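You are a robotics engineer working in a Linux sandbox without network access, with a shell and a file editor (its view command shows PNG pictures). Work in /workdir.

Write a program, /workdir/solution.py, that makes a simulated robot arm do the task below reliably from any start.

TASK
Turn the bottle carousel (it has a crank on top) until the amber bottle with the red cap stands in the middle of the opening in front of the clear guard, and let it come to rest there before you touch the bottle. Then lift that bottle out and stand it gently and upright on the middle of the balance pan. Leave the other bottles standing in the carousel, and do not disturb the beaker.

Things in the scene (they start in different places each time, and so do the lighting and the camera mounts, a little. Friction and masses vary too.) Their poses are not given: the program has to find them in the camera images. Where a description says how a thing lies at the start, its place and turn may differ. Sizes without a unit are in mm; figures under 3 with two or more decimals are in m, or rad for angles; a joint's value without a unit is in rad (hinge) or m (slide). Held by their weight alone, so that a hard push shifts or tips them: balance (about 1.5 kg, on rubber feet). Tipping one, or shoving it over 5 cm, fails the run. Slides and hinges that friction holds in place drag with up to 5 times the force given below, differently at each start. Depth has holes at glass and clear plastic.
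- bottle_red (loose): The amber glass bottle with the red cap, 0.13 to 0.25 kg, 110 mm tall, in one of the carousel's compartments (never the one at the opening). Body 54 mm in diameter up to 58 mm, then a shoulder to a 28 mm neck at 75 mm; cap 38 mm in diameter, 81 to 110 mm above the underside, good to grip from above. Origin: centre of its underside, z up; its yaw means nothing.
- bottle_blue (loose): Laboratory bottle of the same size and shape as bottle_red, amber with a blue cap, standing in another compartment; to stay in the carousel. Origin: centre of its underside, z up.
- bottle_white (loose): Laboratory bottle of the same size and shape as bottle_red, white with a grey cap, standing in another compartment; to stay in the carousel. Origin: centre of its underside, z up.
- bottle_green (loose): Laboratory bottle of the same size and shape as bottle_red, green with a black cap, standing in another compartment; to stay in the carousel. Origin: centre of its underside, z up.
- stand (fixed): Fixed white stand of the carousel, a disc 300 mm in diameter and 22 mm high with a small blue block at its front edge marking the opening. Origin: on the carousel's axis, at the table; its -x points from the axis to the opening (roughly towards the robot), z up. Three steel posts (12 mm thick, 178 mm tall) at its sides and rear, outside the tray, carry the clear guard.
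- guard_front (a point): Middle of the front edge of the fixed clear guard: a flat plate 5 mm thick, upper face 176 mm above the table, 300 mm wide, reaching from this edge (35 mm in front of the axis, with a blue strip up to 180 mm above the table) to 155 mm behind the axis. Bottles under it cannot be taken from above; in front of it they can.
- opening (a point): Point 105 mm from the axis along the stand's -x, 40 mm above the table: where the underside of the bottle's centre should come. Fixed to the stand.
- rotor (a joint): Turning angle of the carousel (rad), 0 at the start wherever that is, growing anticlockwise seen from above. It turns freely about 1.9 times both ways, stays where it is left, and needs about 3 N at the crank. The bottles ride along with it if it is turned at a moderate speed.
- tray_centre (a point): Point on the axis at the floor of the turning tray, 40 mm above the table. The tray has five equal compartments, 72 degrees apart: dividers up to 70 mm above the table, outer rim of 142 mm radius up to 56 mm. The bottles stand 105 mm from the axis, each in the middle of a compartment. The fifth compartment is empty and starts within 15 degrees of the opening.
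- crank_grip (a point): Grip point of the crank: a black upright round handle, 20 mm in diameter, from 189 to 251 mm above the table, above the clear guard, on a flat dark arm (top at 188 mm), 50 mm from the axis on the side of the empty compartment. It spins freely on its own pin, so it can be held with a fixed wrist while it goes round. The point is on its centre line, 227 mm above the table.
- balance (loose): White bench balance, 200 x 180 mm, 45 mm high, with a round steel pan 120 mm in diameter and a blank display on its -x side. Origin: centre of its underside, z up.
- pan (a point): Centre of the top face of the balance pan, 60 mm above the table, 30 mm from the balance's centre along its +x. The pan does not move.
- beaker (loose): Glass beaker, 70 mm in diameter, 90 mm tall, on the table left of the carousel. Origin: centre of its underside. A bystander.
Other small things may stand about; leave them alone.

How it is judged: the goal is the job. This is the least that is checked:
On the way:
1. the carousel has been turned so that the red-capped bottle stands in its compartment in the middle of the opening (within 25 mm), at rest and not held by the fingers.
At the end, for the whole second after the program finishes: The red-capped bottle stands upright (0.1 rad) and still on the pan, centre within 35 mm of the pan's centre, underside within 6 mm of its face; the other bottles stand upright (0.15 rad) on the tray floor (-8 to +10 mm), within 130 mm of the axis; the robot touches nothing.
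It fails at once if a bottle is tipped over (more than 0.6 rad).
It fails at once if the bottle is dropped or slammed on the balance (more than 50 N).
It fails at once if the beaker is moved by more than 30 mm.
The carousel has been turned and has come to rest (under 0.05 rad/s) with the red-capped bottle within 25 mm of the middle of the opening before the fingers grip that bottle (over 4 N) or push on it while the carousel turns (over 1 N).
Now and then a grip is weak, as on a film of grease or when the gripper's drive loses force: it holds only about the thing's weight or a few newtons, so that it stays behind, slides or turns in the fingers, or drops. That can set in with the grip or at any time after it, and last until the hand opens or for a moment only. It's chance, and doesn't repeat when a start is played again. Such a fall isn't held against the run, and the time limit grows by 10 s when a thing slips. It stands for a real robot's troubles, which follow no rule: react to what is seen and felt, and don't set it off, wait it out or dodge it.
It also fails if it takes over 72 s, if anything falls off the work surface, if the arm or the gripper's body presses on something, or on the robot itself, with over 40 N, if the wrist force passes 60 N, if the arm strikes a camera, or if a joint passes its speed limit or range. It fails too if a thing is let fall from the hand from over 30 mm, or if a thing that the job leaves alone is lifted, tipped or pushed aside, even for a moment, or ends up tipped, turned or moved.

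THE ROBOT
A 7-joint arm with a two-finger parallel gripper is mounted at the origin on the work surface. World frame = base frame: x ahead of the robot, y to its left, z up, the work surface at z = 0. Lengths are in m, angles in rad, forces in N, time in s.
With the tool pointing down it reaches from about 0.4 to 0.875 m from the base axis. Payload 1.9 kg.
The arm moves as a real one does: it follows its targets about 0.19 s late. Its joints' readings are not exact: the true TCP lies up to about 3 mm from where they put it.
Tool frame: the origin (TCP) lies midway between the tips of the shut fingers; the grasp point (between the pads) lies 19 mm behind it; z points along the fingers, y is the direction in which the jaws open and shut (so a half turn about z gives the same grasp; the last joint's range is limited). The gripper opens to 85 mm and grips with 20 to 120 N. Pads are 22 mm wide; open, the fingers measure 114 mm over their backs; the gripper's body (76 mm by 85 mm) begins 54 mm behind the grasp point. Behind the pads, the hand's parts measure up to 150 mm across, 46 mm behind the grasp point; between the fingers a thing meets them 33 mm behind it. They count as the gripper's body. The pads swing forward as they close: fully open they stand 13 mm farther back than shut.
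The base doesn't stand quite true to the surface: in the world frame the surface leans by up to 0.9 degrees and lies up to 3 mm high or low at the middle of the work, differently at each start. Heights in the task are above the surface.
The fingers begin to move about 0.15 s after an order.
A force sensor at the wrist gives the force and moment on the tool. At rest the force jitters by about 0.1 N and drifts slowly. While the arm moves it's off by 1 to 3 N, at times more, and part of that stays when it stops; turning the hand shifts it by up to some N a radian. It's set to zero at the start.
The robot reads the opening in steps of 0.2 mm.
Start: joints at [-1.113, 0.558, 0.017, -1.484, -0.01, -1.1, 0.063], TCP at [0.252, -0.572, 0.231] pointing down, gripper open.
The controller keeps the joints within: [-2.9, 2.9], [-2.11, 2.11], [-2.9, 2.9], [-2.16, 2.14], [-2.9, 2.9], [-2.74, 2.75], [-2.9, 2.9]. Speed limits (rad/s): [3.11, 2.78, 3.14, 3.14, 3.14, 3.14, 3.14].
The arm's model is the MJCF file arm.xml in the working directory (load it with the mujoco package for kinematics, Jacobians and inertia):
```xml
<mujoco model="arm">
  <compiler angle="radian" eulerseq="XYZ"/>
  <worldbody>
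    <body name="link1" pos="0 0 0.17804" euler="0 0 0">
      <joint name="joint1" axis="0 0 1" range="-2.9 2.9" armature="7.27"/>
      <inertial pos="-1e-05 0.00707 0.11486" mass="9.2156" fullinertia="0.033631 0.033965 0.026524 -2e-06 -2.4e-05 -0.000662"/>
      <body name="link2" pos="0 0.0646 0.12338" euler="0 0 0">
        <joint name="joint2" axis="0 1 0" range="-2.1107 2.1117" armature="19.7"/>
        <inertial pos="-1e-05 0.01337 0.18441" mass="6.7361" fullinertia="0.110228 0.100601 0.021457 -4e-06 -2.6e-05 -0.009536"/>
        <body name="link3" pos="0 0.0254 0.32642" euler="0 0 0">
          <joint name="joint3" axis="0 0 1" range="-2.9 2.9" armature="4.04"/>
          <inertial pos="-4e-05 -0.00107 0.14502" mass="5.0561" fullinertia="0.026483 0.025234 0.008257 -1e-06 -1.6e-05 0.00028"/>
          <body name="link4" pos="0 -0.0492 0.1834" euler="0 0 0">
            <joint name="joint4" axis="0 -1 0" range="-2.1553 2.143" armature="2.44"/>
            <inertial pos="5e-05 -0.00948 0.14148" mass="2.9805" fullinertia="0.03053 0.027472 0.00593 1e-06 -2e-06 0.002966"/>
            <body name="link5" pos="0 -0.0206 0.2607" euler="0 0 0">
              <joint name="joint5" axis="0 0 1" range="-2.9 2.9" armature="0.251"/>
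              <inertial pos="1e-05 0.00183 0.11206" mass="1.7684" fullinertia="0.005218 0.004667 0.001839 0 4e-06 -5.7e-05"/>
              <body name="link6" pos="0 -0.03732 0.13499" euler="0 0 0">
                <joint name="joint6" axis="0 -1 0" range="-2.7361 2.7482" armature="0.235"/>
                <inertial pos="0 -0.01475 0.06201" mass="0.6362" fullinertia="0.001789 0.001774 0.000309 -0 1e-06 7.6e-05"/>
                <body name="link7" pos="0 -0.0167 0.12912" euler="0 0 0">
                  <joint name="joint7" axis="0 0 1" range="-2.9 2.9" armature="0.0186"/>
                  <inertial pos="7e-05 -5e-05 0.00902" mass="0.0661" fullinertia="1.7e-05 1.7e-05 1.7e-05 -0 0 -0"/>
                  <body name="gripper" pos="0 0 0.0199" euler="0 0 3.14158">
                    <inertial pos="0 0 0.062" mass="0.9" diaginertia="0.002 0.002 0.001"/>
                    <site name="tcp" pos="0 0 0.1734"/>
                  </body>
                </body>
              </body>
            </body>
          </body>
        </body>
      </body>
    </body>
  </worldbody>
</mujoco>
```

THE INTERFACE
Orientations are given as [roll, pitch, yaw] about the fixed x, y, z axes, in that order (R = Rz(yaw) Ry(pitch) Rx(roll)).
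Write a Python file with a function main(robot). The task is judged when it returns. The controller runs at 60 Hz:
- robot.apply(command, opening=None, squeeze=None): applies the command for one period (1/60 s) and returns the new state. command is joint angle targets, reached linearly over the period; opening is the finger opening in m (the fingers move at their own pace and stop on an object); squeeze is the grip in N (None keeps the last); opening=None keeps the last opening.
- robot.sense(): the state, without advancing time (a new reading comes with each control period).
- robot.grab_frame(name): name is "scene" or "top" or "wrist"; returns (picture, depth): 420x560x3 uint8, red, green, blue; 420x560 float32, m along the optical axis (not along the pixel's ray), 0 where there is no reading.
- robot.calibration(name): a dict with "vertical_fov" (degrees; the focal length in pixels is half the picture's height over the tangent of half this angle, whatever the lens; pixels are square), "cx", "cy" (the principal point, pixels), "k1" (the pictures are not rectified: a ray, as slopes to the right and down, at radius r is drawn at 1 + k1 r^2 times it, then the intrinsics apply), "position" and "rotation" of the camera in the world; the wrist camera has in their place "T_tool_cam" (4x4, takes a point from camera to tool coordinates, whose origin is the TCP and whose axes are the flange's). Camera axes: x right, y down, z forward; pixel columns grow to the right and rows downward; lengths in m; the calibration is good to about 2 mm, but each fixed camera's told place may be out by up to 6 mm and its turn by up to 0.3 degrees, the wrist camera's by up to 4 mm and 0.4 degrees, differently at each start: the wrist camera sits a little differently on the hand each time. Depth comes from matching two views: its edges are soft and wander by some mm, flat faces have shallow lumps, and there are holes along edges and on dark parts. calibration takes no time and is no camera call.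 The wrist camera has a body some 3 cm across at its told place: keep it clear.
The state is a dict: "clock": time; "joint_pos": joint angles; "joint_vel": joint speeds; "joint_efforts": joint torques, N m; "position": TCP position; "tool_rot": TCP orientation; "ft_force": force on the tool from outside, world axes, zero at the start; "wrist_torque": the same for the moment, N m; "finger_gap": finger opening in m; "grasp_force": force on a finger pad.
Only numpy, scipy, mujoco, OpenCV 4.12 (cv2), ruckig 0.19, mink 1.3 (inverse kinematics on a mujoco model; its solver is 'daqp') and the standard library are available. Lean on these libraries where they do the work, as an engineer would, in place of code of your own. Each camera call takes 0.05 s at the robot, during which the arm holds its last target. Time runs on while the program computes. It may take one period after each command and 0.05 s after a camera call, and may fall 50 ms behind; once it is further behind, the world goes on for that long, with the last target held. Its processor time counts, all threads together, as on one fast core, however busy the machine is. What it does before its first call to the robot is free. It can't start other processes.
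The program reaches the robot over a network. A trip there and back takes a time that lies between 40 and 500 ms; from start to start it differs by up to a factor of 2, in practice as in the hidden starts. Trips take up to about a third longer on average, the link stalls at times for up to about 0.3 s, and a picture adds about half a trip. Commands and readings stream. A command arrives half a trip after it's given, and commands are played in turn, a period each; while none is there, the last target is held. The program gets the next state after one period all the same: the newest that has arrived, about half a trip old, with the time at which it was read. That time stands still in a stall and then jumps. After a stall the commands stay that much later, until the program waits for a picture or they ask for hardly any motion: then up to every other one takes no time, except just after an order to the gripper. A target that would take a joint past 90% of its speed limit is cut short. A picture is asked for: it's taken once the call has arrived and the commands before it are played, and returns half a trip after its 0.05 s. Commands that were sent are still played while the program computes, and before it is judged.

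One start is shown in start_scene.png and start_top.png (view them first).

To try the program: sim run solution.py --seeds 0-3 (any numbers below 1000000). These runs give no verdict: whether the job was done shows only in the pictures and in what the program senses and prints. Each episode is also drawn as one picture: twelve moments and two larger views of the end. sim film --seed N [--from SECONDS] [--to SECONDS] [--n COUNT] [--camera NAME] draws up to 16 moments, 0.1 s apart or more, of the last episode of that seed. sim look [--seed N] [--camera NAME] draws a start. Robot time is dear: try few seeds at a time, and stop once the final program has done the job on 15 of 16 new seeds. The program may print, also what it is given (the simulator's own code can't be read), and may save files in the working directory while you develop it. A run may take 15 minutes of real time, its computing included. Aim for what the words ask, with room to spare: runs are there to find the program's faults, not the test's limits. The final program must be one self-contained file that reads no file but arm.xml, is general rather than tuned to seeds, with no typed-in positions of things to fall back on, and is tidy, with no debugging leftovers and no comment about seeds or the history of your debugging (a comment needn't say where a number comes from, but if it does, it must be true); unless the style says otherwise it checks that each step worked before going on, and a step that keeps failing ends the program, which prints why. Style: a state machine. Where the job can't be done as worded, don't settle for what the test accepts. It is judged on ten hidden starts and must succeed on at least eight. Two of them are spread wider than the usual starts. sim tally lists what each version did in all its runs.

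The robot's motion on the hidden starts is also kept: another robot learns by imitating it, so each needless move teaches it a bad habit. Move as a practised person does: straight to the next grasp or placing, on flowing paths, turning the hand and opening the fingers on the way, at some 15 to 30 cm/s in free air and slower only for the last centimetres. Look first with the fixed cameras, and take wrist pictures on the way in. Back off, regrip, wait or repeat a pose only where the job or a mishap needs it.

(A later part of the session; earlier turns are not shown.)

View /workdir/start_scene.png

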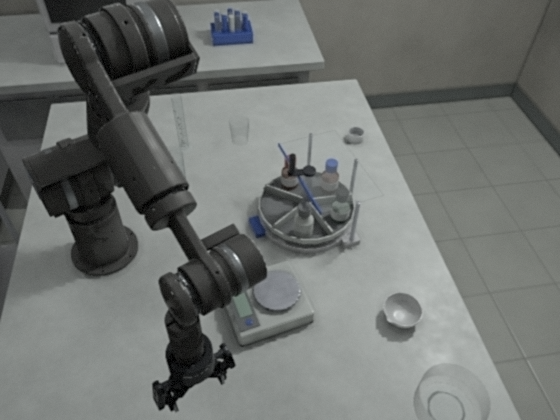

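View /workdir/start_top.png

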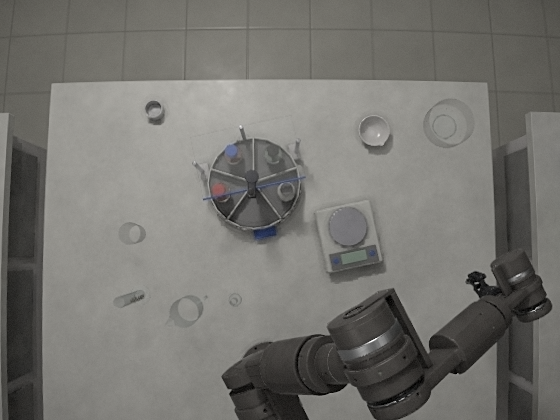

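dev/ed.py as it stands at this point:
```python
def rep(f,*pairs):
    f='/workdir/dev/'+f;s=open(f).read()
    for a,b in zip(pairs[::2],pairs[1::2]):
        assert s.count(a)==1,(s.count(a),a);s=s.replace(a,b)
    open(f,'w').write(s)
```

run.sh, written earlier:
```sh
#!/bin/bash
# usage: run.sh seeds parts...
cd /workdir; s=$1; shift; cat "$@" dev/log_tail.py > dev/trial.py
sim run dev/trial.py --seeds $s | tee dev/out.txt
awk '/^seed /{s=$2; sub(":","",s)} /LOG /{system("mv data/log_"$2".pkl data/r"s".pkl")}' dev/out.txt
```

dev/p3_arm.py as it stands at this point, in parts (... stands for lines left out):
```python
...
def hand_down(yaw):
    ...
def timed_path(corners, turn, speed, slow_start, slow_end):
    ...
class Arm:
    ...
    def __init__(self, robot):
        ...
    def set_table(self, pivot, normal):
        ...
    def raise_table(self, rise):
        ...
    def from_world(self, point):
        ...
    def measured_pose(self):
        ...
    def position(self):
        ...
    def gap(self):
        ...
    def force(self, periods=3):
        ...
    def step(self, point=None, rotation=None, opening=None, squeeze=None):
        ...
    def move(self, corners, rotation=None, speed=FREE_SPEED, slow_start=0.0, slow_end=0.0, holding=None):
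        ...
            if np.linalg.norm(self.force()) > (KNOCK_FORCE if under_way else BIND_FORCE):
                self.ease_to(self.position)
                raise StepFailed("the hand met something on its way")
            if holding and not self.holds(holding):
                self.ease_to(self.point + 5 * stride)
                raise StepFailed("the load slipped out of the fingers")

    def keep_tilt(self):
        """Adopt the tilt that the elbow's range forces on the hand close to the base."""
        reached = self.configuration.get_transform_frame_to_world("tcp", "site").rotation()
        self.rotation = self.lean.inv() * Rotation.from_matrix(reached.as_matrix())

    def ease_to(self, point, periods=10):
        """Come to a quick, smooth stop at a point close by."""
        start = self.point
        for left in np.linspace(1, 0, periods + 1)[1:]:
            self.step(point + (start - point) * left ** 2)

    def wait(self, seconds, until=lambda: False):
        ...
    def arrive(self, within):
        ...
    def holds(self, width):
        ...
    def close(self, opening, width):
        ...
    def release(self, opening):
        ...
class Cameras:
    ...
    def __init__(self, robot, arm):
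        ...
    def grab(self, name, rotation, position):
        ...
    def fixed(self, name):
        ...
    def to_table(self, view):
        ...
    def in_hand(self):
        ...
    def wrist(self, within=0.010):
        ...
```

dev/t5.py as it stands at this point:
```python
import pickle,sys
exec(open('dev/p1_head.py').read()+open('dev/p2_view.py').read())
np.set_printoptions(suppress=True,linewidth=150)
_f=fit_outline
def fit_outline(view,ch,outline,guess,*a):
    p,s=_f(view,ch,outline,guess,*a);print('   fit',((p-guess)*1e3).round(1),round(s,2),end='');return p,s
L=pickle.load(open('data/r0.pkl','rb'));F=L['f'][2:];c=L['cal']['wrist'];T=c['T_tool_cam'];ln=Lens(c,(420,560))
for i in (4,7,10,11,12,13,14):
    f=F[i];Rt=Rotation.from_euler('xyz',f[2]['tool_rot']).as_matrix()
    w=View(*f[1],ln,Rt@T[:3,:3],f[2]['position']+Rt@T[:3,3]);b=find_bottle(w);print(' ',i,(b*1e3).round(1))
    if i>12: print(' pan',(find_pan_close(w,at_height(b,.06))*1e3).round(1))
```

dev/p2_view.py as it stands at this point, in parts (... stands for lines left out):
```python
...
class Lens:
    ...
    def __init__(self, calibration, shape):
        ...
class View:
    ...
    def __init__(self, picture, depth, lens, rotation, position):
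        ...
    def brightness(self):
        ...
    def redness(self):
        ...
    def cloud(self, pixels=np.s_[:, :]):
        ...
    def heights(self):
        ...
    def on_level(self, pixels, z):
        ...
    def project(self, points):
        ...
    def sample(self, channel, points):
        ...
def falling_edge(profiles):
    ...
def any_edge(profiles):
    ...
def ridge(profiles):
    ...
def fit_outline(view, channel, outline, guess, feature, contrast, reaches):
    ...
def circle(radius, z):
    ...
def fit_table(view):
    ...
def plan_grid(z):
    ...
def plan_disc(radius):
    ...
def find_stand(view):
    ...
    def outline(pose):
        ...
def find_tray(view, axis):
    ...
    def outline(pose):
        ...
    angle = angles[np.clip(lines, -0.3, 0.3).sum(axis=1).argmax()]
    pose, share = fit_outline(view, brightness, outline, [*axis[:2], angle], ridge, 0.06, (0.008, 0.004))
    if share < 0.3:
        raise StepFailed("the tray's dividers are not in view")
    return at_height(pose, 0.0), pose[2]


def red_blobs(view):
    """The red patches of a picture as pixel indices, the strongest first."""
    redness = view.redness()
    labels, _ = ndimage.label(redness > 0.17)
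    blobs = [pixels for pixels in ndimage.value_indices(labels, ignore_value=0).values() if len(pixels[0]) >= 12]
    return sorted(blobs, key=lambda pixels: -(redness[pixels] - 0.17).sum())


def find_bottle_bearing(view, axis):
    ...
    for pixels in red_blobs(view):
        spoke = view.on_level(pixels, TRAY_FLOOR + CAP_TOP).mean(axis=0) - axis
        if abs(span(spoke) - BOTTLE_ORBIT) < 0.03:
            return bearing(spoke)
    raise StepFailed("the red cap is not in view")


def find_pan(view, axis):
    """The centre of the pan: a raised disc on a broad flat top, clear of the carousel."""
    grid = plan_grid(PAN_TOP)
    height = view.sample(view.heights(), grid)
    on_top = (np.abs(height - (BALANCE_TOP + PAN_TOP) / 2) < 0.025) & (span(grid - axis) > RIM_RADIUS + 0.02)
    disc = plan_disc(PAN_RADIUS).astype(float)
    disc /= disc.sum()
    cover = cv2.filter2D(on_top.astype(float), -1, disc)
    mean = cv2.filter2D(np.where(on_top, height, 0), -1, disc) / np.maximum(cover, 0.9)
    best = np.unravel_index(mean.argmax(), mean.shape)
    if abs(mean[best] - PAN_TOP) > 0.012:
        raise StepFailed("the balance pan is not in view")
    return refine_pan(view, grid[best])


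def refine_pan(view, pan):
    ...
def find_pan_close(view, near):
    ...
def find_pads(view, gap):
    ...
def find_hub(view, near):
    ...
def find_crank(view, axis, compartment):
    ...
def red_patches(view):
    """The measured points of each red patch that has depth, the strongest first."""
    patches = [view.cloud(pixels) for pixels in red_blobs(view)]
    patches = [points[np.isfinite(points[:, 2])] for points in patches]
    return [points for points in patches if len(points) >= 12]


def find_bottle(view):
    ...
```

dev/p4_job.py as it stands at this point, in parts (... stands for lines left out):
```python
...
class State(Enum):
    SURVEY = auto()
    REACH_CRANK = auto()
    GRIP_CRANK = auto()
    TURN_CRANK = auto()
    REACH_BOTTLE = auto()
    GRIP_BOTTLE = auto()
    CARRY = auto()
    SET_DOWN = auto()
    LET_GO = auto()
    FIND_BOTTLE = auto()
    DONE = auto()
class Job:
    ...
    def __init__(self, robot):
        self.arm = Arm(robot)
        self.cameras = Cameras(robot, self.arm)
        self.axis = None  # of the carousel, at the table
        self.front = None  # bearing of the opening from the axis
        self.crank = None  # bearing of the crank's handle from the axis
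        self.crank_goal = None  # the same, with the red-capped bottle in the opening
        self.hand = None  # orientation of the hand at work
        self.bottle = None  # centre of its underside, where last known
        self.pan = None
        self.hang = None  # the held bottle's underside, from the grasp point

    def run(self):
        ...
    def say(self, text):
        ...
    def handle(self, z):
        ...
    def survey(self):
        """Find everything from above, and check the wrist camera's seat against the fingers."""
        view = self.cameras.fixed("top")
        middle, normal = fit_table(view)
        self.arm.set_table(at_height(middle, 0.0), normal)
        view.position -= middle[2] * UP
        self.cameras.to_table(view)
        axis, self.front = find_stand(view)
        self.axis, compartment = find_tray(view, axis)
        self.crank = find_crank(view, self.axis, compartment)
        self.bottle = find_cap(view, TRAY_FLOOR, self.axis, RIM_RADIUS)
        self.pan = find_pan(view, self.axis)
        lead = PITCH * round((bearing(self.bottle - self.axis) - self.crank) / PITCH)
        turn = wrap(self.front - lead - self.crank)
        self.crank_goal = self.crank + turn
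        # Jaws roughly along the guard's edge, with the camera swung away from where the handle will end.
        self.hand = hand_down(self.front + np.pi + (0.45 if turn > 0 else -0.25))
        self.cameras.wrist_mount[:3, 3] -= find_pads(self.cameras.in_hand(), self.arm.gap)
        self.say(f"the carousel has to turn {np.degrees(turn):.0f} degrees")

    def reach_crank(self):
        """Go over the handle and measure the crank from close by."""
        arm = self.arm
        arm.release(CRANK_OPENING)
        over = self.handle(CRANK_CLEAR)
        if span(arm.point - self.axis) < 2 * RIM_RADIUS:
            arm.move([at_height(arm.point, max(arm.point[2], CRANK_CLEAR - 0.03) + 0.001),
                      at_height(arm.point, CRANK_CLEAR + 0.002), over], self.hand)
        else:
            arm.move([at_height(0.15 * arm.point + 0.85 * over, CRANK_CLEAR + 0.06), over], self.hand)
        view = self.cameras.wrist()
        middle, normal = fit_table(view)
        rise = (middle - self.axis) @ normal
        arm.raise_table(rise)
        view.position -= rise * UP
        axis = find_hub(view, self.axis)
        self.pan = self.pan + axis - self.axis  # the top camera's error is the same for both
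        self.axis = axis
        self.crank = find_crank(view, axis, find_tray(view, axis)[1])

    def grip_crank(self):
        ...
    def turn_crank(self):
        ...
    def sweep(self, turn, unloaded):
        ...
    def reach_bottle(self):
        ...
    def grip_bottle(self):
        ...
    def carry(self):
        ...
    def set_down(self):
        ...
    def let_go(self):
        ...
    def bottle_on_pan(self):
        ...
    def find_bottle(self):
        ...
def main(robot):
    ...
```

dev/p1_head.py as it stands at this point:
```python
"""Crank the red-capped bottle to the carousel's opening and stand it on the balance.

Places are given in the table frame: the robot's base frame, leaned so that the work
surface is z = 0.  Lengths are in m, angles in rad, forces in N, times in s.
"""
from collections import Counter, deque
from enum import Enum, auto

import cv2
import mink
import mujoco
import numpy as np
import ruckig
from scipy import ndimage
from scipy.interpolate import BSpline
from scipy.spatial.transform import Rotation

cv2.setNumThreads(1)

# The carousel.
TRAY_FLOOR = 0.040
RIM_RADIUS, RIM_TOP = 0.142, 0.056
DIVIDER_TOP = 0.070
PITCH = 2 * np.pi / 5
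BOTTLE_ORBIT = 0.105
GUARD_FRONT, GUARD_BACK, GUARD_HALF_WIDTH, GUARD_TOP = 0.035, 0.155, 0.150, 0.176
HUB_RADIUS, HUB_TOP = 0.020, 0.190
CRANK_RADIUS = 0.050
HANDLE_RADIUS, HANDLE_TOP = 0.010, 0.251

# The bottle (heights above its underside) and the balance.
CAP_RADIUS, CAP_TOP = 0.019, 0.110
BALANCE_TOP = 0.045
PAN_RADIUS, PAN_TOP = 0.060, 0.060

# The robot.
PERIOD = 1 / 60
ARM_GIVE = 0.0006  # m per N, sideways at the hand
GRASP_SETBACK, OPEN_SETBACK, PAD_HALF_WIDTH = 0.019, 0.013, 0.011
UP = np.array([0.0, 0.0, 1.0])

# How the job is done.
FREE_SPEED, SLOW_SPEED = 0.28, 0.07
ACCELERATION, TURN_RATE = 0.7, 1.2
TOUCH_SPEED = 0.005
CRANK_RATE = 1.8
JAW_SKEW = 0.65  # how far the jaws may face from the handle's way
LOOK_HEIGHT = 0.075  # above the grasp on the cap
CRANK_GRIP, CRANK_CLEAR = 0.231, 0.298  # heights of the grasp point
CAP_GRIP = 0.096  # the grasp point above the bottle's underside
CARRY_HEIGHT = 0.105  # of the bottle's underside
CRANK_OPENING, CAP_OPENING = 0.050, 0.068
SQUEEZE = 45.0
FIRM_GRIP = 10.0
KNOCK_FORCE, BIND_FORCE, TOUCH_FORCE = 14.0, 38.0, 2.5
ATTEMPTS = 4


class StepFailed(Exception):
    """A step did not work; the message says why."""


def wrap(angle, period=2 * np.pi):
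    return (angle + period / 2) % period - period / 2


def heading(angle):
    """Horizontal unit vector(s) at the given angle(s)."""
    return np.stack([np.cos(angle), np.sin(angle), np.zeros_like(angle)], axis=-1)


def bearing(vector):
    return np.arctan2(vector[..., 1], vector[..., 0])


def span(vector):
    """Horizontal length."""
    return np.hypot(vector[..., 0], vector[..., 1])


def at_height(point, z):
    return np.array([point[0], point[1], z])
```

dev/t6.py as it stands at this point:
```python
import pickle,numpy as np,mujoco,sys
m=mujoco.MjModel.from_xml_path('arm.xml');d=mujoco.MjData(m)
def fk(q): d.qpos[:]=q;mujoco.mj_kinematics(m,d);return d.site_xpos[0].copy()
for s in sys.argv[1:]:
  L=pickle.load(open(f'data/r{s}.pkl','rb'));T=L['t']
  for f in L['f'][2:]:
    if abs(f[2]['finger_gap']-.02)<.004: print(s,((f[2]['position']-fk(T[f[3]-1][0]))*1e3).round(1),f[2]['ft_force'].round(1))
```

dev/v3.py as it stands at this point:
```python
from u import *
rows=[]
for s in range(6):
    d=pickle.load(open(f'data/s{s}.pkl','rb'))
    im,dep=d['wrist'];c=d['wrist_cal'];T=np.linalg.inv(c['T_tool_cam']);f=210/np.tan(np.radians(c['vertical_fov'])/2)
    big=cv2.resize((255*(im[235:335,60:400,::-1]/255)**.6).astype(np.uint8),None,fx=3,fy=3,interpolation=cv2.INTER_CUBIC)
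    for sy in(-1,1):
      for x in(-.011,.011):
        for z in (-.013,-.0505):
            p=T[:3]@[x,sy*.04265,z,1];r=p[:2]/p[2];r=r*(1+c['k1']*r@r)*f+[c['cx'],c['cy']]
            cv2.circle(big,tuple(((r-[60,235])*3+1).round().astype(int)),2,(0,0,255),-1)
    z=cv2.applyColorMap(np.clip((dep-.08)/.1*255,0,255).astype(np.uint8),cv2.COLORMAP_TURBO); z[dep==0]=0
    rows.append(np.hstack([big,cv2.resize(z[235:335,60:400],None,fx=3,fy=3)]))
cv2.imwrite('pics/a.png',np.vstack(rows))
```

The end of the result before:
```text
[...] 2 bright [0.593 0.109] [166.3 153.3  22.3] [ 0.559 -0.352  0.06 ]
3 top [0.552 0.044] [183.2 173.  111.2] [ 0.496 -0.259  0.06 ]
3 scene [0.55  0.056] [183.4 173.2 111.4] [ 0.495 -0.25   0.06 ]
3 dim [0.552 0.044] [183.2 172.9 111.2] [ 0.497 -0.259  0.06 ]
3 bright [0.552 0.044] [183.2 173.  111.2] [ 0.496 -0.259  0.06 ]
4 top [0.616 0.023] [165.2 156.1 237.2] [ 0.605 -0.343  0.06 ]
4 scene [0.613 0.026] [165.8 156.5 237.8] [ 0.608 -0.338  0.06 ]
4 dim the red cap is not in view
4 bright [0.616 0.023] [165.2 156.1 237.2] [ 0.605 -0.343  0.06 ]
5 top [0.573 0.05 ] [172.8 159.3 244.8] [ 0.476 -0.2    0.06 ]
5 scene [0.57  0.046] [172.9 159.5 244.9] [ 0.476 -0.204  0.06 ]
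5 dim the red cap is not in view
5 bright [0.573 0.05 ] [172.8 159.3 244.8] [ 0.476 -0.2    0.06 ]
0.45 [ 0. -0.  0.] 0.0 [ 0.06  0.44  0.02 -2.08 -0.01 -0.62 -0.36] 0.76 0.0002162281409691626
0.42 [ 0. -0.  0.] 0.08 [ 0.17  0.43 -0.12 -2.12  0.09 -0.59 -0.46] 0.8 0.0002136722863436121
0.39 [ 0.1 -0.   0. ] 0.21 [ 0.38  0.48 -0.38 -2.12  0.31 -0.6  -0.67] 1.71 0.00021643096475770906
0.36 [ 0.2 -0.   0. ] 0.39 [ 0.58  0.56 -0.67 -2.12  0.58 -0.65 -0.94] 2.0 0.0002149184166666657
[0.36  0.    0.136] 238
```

```bash
cd /workdir/dev; python3 - <<'E'
from ed import rep
s=open('p3_arm.py').read();a=s.index('    def keep_tilt');b=s.index('    def ease_to');open('p3_arm.py','w').write(s[:a]+s[b:])
s=open('p2_view.py').read();a=s.index('def red_blobs');b=s.index('def find_pan(')
s=s[:a]+'''def find_red_compartment(view, axis, compartment):
    """The bearing of the compartment with the reddest cap; there is no depth under the guard."""
    bearings = compartment + PITCH * np.arange(5)
    caps = at_height(axis, TRAY_FLOOR + CAP_TOP) + BOTTLE_ORBIT * heading(bearings)
    across = np.linspace(-0.7, 0.7, 9) * CAP_RADIUS
    patch = np.dstack(np.meshgrid(across, across, 0.0)).reshape(-1, 3)
    redness = np.percentile(view.sample(view.redness(), caps[:, None] + patch), 70, axis=1)
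    if not redness.max() - np.sort(redness)[-2] > 0.06:
        raise StepFailed("the red cap is not in view")
    return bearings[redness.argmax()]


'''+s[b:]
open('p2_view.py','w').write(s)
rep('p2_view.py','''has depth, the strongest first."""
    patches = [view.cloud(pixels) for pixels in red_blobs(view)]
    patches = [points[np.isfinite(points[:, 2])] for points in patches]
    return [points for points in patches if len(points) >= 12]
''','''has depth, the strongest first."""
    excess = view.redness() - 0.15
    labels = ndimage.label(excess > 0)[0] * (view.depth > 0)
    patches = [pixels for pixels in ndimage.value_indices(labels, ignore_value=0).values() if len(pixels[0]) >= 12]
    return [view.cloud(pixels) for pixels in sorted(patches, key=lambda pixels: -excess[pixels].sum())]
''')
rep('p4_job.py','        arm.keep_tilt()\n','','''        lead = PITCH * round((find_bottle_bearing(view, self.axis) - self.crank) / PITCH)
        turn = wrap(self.front - lead - self.crank)
''','''        turn = wrap(self.front - find_red_compartment(view, self.axis, compartment))
''','self.cameras.fixed("top")','self.cameras.fixed(next(self.lookouts))','Find everything from above,','Find everything with a fixed camera,','        self.axis = None','        self.lookouts = cycle(["top", "scene"])\n        self.axis = None',"the top camera's error","the fixed camera's error")
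rep('p1_head.py','from enum import Enum, auto\n','from enum import Enum, auto\nfrom itertools import cycle\n')
E
cd ..; python3 dev/t7.py | grep -E "dim|scene"; dev/run.sh 3-10 dev/p[1234]_*.py
```

```text
0 scene [0.566 0.033] [163.4 169.8 307.4] [ 0.512 -0.268  0.06 ]
0 dim [0.572 0.034] [163.6 169.7 307.6] [ 0.518 -0.263  0.06 ]
1 scene [0.607 0.145] [195.9 192.9  51.9] [ 0.589 -0.209  0.06 ]
1 dim [0.6   0.154] [195.3 192.7  51.3] [ 0.578 -0.196  0.06 ]
2 scene [0.583 0.11 ] [166.  153.1  22. ] [ 0.549 -0.35   0.06 ]
2 dim [0.593 0.109] [166.3 153.2  22.3] [ 0.559 -0.353  0.06 ]
3 scene [0.55  0.056] [183.4 173.2 111.4] [ 0.495 -0.25   0.06 ]
3 dim [0.552 0.044] [183.2 173.  111.2] [ 0.496 -0.258  0.06 ]
4 scene [0.613 0.026] [165.8 156.5 237.8] [ 0.608 -0.338  0.06 ]
4 dim [0.616 0.023] [165.2 156.1 237.2] [ 0.605 -0.343  0.06 ]
5 scene [0.57  0.046] [172.9 159.5 244.9] [ 0.476 -0.204  0.06 ]
5 dim [0.573 0.05 ] [172.8 159.3 244.8] [ 0.476 -0.2    0.06 ]
seed 3: ran (16.63 s, 0.12 s of it while the program computed)
  peaks (forces smoothed over 0.04 s; joint_speed as a share of its limit): {'wrist_N': 19.31, 'joint_speed': 0.2}
  printed:
      0.3 s  the carousel has to turn -62 degrees
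      6.5 s  the tray is 0.7 degrees from its goal
      8.7 s  the bottle stands 3 mm from the middle of the opening
     12.5 s  hang [ 0.0001  0.0011 -0.0947] pan [ 0.     0.    -0.002]
     13.8 s  touch [0.0002 0.0001 0.0015]
     15.2 s  end [ 0.0004 -0.0003  0.0003]
     15.2 s  done: the bottle stands 0 mm from the middle of the pan
    LOG 1799215815163366295
seed 4: ran (17.92 s, 0.07 s of it while the program computed)
  peaks (forces smoothed over 0.04 s; joint_speed as a share of its limit): {'wrist_N': 19.72, 'joint_speed': 0.25}
  printed:
      0.3 s  the carousel has to turn 81 degrees
      7.1 s  the tray is -2.1 degrees from its goal
      9.3 s  the bottle stands 4 mm from the middle of the opening
     13.6 s  hang [-0.0014  0.0012 -0.0956] pan [ 0.0008 -0.0002 -0.0005]
     15.1 s  touch [ 0.0001 -0.0001  0.0008]
     16.6 s  end [ 0.0011 -0.0021 -0.0002]
     16.6 s  done: the bottle stands 2 mm from the middle of the pan
    LOG 1799215816544942853
seed 5: ran (16.22 s, 0.12 s of it while the program computed)
  peaks (forces smoothed over 0.04 s; joint_speed as a share of its limit): {'wrist_N': 25.19, 'joint_speed': 0.2}
  printed:
      0.3 s  the carousel has to turn 86 degrees
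      6.8 s  the tray is -3.0 degrees from its goal
      8.9 s  the bottle stands 5 mm from the middle of the opening
     12.5 s  hang [-0.0001  0.001  -0.094 ] pan [-0.0013 -0.0014  0.0004]
     13.5 s  touch [ 0.0002 -0.0007  0.0034]
     14.8 s  end [ 0.0001 -0.0013  0.0024]
     14.8 s  done: the bottle stands 1 mm from the middle of the pan
    LOG 1799215815154877969
seed 6: ran (18.83 s, 0.07 s of it while the program computed)
  peaks (forces smoothed over 0.04 s; joint_speed as a share of its limit): {'wrist_N': 13.73, 'joint_speed': 0.6}
  printed:
      0.3 s  the carousel has to turn 149 degrees
      8.0 s  the tray is -4.0 degrees from its goal
     10.4 s  the bottle stands 2 mm from the middle of the opening
     14.5 s  hang [-0.      0.0014 -0.0949] pan [ 0.      0.     -0.0011]
     16.0 s  touch [ 0.0002 -0.0001  0.0008]
     17.5 s  end [-0.0004 -0.0018 -0.0024]
     17.5 s  done: the bottle stands 2 mm from the middle of the pan
    LOG 1799215818337932446
seed 7: ran (19.2 s, 0.12 s of it while the program computed)
  peaks (forces smoothed over 0.04 s; joint_speed as a share of its limit): {'wrist_N': 26.3, 'joint_speed': 0.51}
  printed:
      0.3 s  the carousel has to turn -81 degrees
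      7.7 s  the tray is 1.7 degrees from its goal
      9.9 s  the bottle stands 1 mm from the middle of the opening
     14.8 s  hang [-0.0006  0.0012 -0.0947] pan [-0.0067 -0.      0.0016]
     16.3 s  touch [ 0.0001 -0.0001  0.0008]
     17.8 s  end [ 0.0025 -0.0027 -0.0006]
     17.8 s  done: the bottle stands 4 mm from the middle of the pan
    LOG 1799215833912128105
seed 8: ran (18.59 s, 0.06 s of it while the program computed)
  peaks (forces smoothed over 0.04 s; joint_speed as a share of its limit): {'wrist_N': 17.47, 'joint_speed': 0.21}
  printed:
      0.3 s  the carousel has to turn 76 degrees
      7.9 s  the tray is -2.9 degrees from its goal
     10.0 s  the bottle stands 3 mm from the middle of the opening
     14.5 s  hang [ 0.0004  0.002  -0.094 ] pan [0.     0.     0.0013]
     15.8 s  touch [0.0003 0.0001 0.0015]
     17.3 s  end [-0.0007 -0.0032 -0.0002]
     17.3 s  done: the bottle stands 3 mm from the middle of the pan
    LOG 1799215835627433722
seed 9: ran (16.53 s, 0.07 s of it while the program computed)
  peaks (forces smoothed over 0.04 s; joint_speed as a share of its limit): {'wrist_N': 15.43, 'joint_speed': 0.25}
  printed:
      0.3 s  the carousel has to turn 60 degrees
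      6.3 s  the tray is -1.7 degrees from its goal
      8.5 s  the bottle stands 3 mm from the middle of the opening
     12.5 s  hang [-0.0011  0.0015 -0.0949] pan [-0.0018 -0.0037  0.0004]
     13.8 s  touch [ 0.0002 -0.0001  0.0015]
     15.2 s  end [ 0.0004 -0.0029  0.0001]
     15.2 s  done: the bottle stands 3 mm from the middle of the pan
    LOG 1799215835564442017
seed 10: ran (17.25 s, 0.07 s of it while the program computed)
  peaks (forces smoothed over 0.04 s; joint_speed as a share of its limit): {'wrist_N': 18.86, 'joint_speed': 0.24}
  printed:
      0.3 s  the carousel has to turn 62 degrees
      6.6 s  the tray is -1.1 degrees from its goal
      8.8 s  the bottle stands 12 mm from the middle of the opening
     12.8 s  hang [-0.0007  0.0013 -0.0952] pan [-0.0004 -0.0033  0.0013]
     14.3 s  touch [ 0.0001 -0.0003  0.0014]
     15.9 s  end [-0.0002 -0.0023 -0.0008]
     15.9 s  done: the bottle stands 2 mm from the middle of the pan
    LOG 1799215835760403477
seed 3 drawn, picture: /workdir/pics/film_26_3.png
seed 4 drawn, picture: /workdir/pics/film_26_4.png
seed 5 drawn, picture: /workdir/pics/film_26_5.png
seed 6 drawn, picture: /workdir/pics/film_26_6.png
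seed 7 drawn, picture: /workdir/pics/film_26_7.png
seed 8 drawn, picture: /workdir/pics/film_26_8.png
seed 9 drawn, picture: /workdir/pics/film_26_9.png
seed 10 drawn, picture: /workdir/pics/film_26_10.png
8 run
```

```bash
cd /workdir; cat > dev/t8.py <<'E'
import pickle,sys
exec(open('dev/p1_head.py').read()+open('dev/p2_view.py').read())
np.set_printoptions(suppress=True,linewidth=150)
_f=fit_outline;marks=[]
def fit_outline(view,ch,outline,guess,*a):
    p,s=_f(view,ch,outline,guess,*a);print(' [%.2f]'%s,end='');marks.append(view.project(outline(p)[0]));return p,s
rows=[]
for s in sys.argv[1:]:
  L=pickle.load(open(f'data/r{s}.pkl','rb'));F=L['f'][2:];c=L['cal']['wrist'];T=c['T_tool_cam'].copy();ln=Lens(c,(420,560));row=[]
  T[:3,3]-=find_pads(View(*L['f'][1][1],ln,T[:3,:3],T[:3,3]),.0853)
  for i,f in enumerate(F[:5]):
    marks.clear();Rt=Rotation.from_euler('xyz',f[2]['tool_rot']).as_matrix();pr=L['t'][f[3]-1][3];pos=(2*f[2]['position']+pr['position'])/3
    w=View(*f[1],ln,Rt@T[:3,:3],pos+Rt@T[:3,3]);print(s,i,round(f[2]['clock']-pr['clock'],2),end='')
    if i==0: ax=find_hub(w,pos+[.045,0,0]);print(' hub',(ax*1e3).round(1),end='')
    if i<3: a,an=find_tray(w,ax);print(' tray',(a*1e3).round(1),np.degrees(an).round(1),end='')
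    if i>1: b=find_bottle(w);print(' b',(b*1e3).round(1),end='')
    if i==2: print(' r',span(b-a).round(4),np.degrees(wrap(bearing(b-a)-an,PITCH)).round(1),end='')
    if i>2: print(' pan',(find_pan_close(w,at_height(b,.06))*1e3).round(1),end='')
    print();im=f[1][0][...,::-1].copy()
    for q in np.vstack(marks): cv2.circle(im,tuple(q.round().astype(int)),1,(0,255,255),-1)
    row.append(im[:370,70:470])
  rows.append(np.hstack(row));print('  touch peak',max(x[3]['ft_force'][2] for x in L['t'][F[3][3]:]).round(1))
cv2.imwrite('pics/a.png',np.vstack(rows))
E
python3 dev/t8.py 10 3 5 8
```

View /workdir/pics/a.png

```text
10 0 0.17 [0.75] hub [591.3 -37.7   0. ] [0.82] tray [590.1 -37.1   0. ] 33.8
10 1 0.14 [0.54] tray [589.3 -37.3   0. ] 22.3
10 2 0.16 [0.46] tray [590.6 -36.7   0. ] 22.8 [0.83] b [494.6 -24.8  39.3] r 0.0968 6.1
10 3 0.15 [0.57] b [ 537.8 -351.1   99.2] [0.45] pan [ 538.3 -355.1   57. ]
10 4 0.18 [0.65] b [ 539.4 -358.4   56.3] [0.50] pan [ 537.7 -355.8   56.2]
  touch peak 14.4
3 0 0.13 [0.73] hub [547.6  45.9   0. ] [0.76] tray [549.8  47.9   0. ] 29.1
3 1 0.13 [0.55] tray [549.2  46.7   0. ] 39.9
3 2 0.12 [0.45] tray [549.4  46.4   0. ] 38.0 [0.80] b [444.3  42.4  38.3] r 0.1052 0.2
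3 3 0.15 [0.42] b [ 490.4 -254.6  103.5] [0.37] pan [ 490.4 -254.6   58.7]
3 4 0.13 [0.52] b [ 493.1 -257.9   58.8] [0.37] pan [ 493.1 -257.9   59.6]
  touch peak 14.4
5 0 0.12 [0.65] hub [576.1  46.1   0. ] [0.77] tray [576.6  46.5   0. ] 15.4
5 1 0.12 [0.45] tray [575.7  45.8   0. ] 26.0
5 2 0.11 [0.39] tray [575.   45.2   0. ] 26.1 [0.78] b [472.7  63.8  36.1] r 0.104 -0.4
5 3 0.12 [0.45] b [ 475.9 -201.9   96. ] [0.50] pan [ 477.4 -204.5   52.4]
5 4 0.11 [0.73] b [ 477.5 -207.3   54.7] [0.52] pan [ 478.4 -204.3   54.3]
  touch peak 10.8
8 0 0.19 [0.73] hub [538.4 143.8   0. ] [0.76] tray [538.3 142.9   0. ] 42.0
8 1 0.13 [0.56] tray [538.4 144.1   0. ] 43.2
8 2 0.12 [0.48] tray [538.1 144.6   0. ] 45.0 [0.87] b [434.8 128.3  38.4] r 0.1046 -0.1
8 3 0.19 [0.65] b [ 438.4 -328.8  101.8] [0.32] pan [ 438.4 -328.8   60.2]
8 4 0.12 [0.80] b [ 437.2 -336.2   60.2] [0.48] pan [ 434.1 -330.3   59.6]
  touch peak 13.3
```

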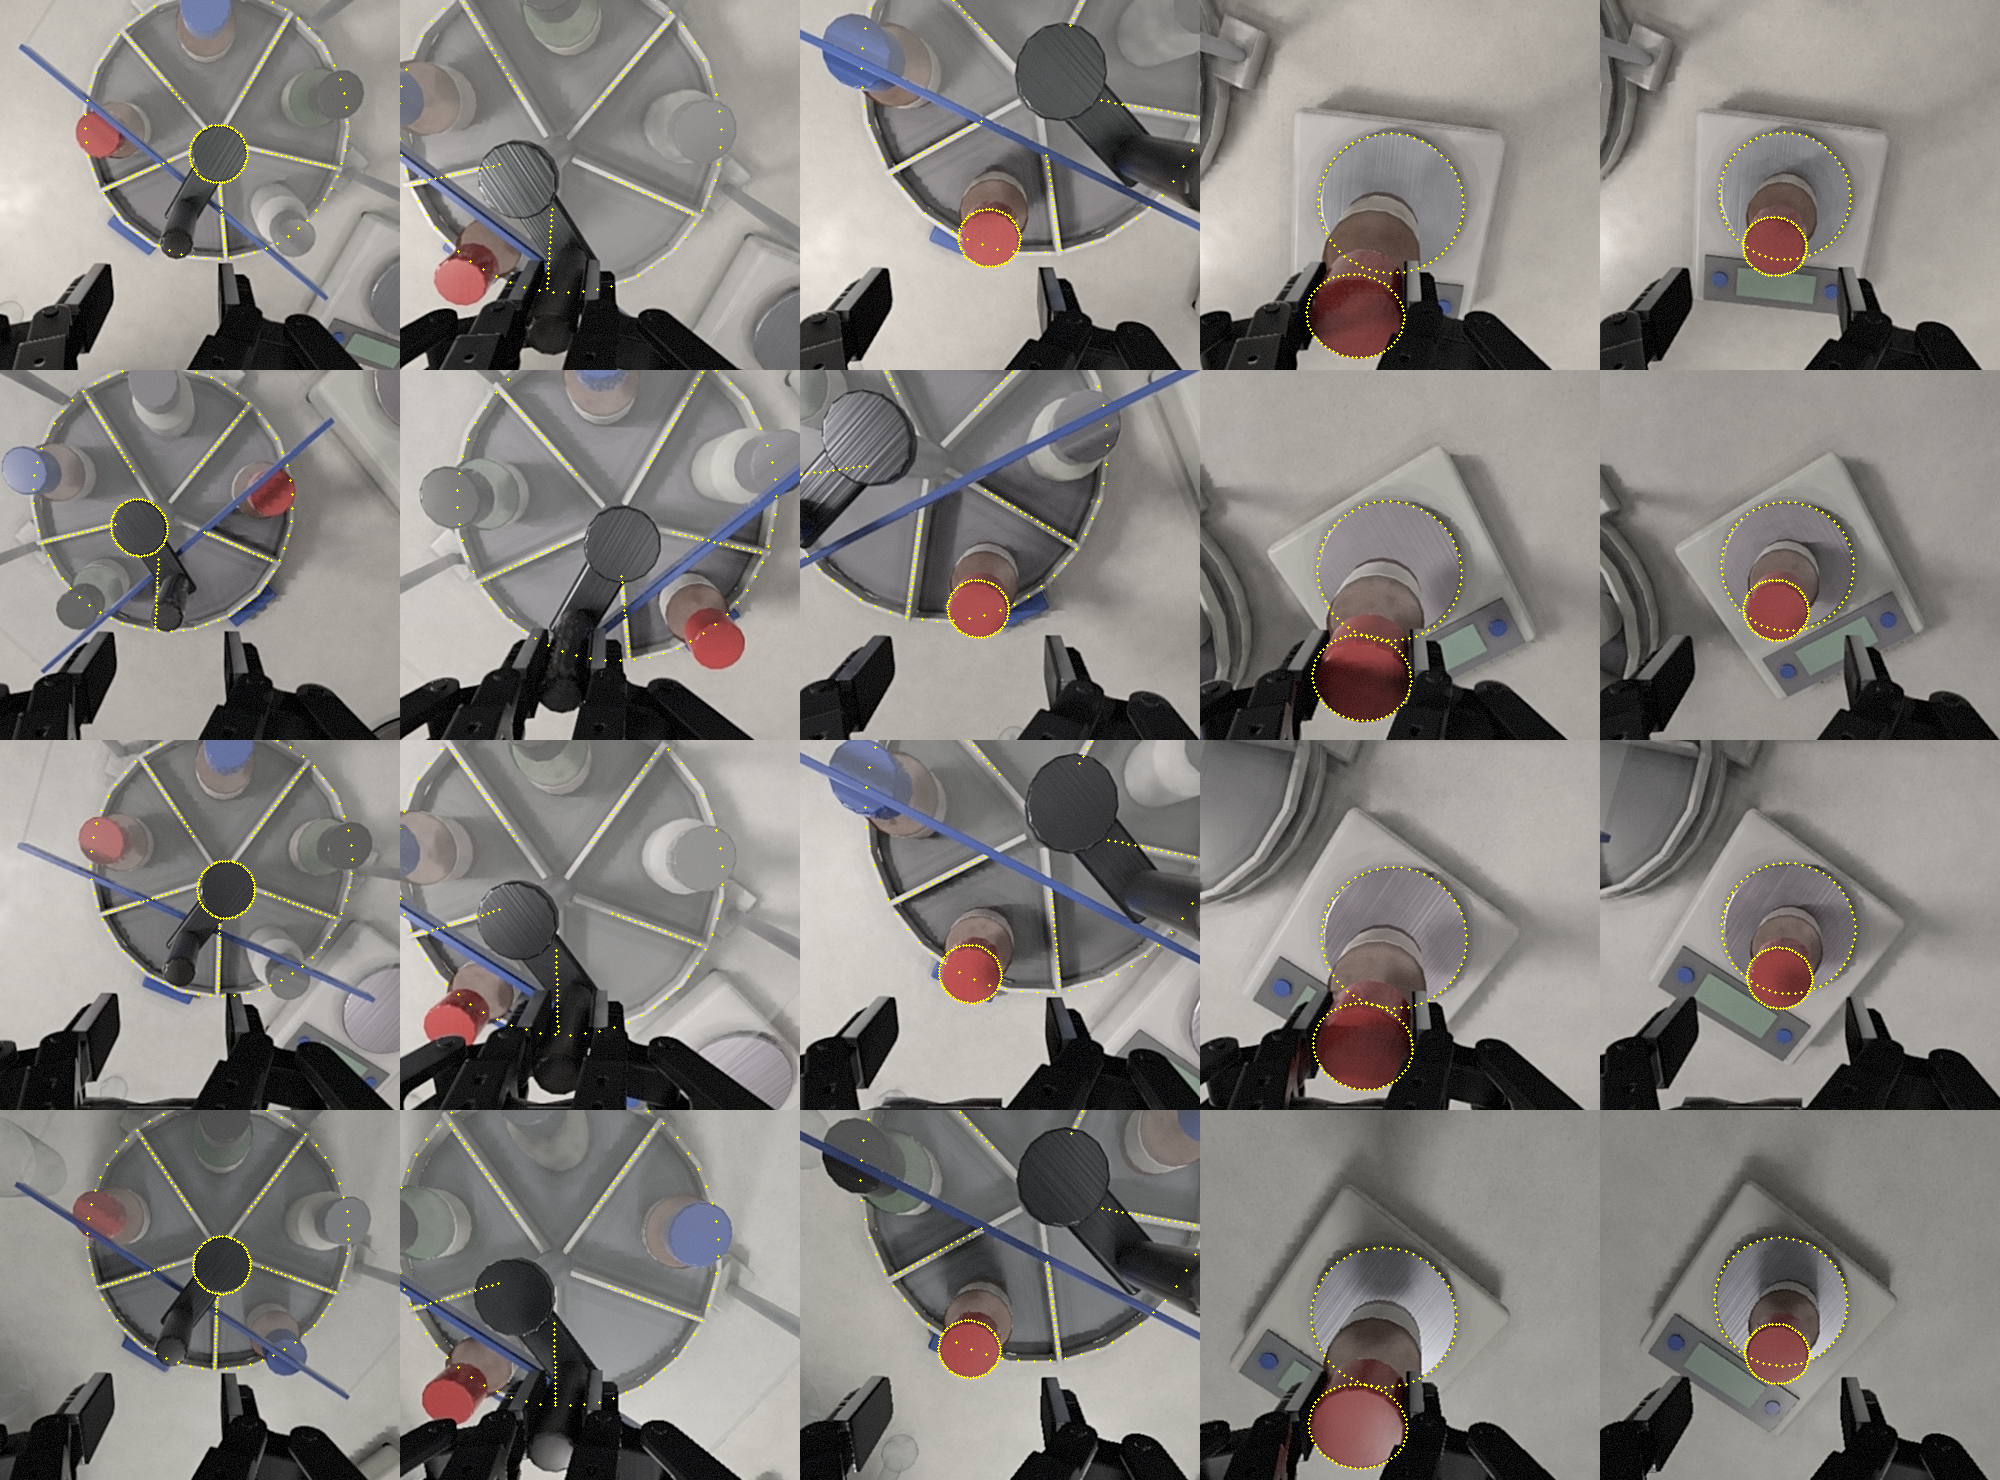

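```bash
cd /workdir; cat > dev/t9.py <<'E'
import pickle,sys
exec(open('dev/p1_head.py').read()+open('dev/p2_view.py').read())
def rel(v,ax):
    a,an=find_tray(v,ax);r=v.redness();P=v.on_level(np.nonzero(r>.6*r.max()),.147).mean(0)
    c,s=fit_outline(v,r,circle(.019,.15),P[:2],falling_edge,.04,(.01,.004));b=at_height(c,0)
    return f'r {span(b-a)*1e3:.0f} ang {np.degrees(wrap(bearing(b-a)-an,PITCH)):.1f} ({s:.2f}) |'
for s in range(11):
  L=pickle.load(open(f'data/r{s}.pkl','rb'));F=L['f'];c=L['cal']['top']
  v=View(*F[0][1],Lens(c,(420,560)),Rotation.from_euler('xyz',c['rotation']).as_matrix(),c['position'])
  p,n=fit_table(v);R=Rotation.align_vectors([UP],[n])[0].as_matrix();p0=at_height(p,0);v.rotation=R@v.rotation;v.position=R@(v.position-p)+p0
  ax,fr=find_stand(v);o=[rel(v,ax)];c=L['cal']['wrist'];T=c['T_tool_cam'];ln=Lens(c,(420,560))
  for f in F[2:5]:
    Rt=Rotation.from_euler('xyz',f[2]['tool_rot']).as_matrix();w=View(*f[1],ln,R@Rt@T[:3,:3],R@(f[2]['position']+Rt@T[:3,3]-p0)+p0)
    pw,nw=fit_table(w);w.position-=((pw-ax)@nw)*UP
    if f is F[2]: ax=find_hub(w,ax)
    try:o.append(rel(w,ax))
    except Exception as e:o.append(str(e))
  print(s,ax.round(2),*o)
E
python3 dev/t9.py; python3 dev/plot.py 10
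```

View /workdir/pics/p.png

```text
0 [0.57 0.03 0.  ] r 103 ang -0.2 (1.00) | r 105 ang 0.2 (0.53) | r 104 ang -1.2 (0.73) | r 104 ang -0.7 (0.70) |
1 [0.61 0.14 0.  ] r 103 ang -1.3 (1.00) | r 99 ang -1.5 (0.28) | r 104 ang 0.1 (0.68) | r 104 ang -0.1 (0.73) |
2 [0.59 0.11 0.  ] r 105 ang -0.7 (1.00) | r 106 ang 0.3 (0.57) | r 104 ang 0.5 (0.72) | r 104 ang 0.2 (0.78) |
3 [0.55 0.05 0.  ] r 107 ang -0.5 (0.97) | r 104 ang 0.2 (0.50) | r 101 ang 0.1 (0.52) | r 104 ang 0.4 (0.70) |
4 [0.62 0.02 0.  ] r 105 ang -0.9 (0.67) | r 103 ang 0.4 (0.55) | r 91 ang 1.7 (0.18) | r 105 ang 0.1 (0.85) |
5 [0.58 0.05 0.  ] r 104 ang -1.0 (0.92) | r 105 ang -0.1 (0.88) | r 90 ang 0.8 (0.33) | r 105 ang -1.1 (0.73) |
6 [0.55 0.16 0.  ] r 105 ang -0.2 (1.00) | r 100 ang 0.1 (0.23) | r 103 ang -0.9 (0.58) | r 104 ang 0.2 (0.65) |
7 [0.49 0.23 0.  ] r 103 ang 0.5 (0.80) | r 106 ang 0.2 (0.65) | r 103 ang 0.5 (0.60) | r 103 ang 0.9 (0.72) |
8 [0.54 0.15 0.  ] r 106 ang 0.5 (0.48) | r 105 ang 0.3 (0.47) | r 104 ang 0.1 (0.57) | r 106 ang -0.1 (0.83) |
9 [ 0.54 -0.01  0.  ] r 102 ang 0.7 (0.88) | r 104 ang -0.3 (0.58) | r 103 ang -0.4 (0.77) | the tray's dividers are not in view
10 [ 0.59 -0.03  0.  ] r 97 ang 5.1 (0.92) | r 97 ang 6.0 (0.62) | r 96 ang 5.8 (0.77) | r 98 ang 5.7 (0.85) |
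lag 21
```

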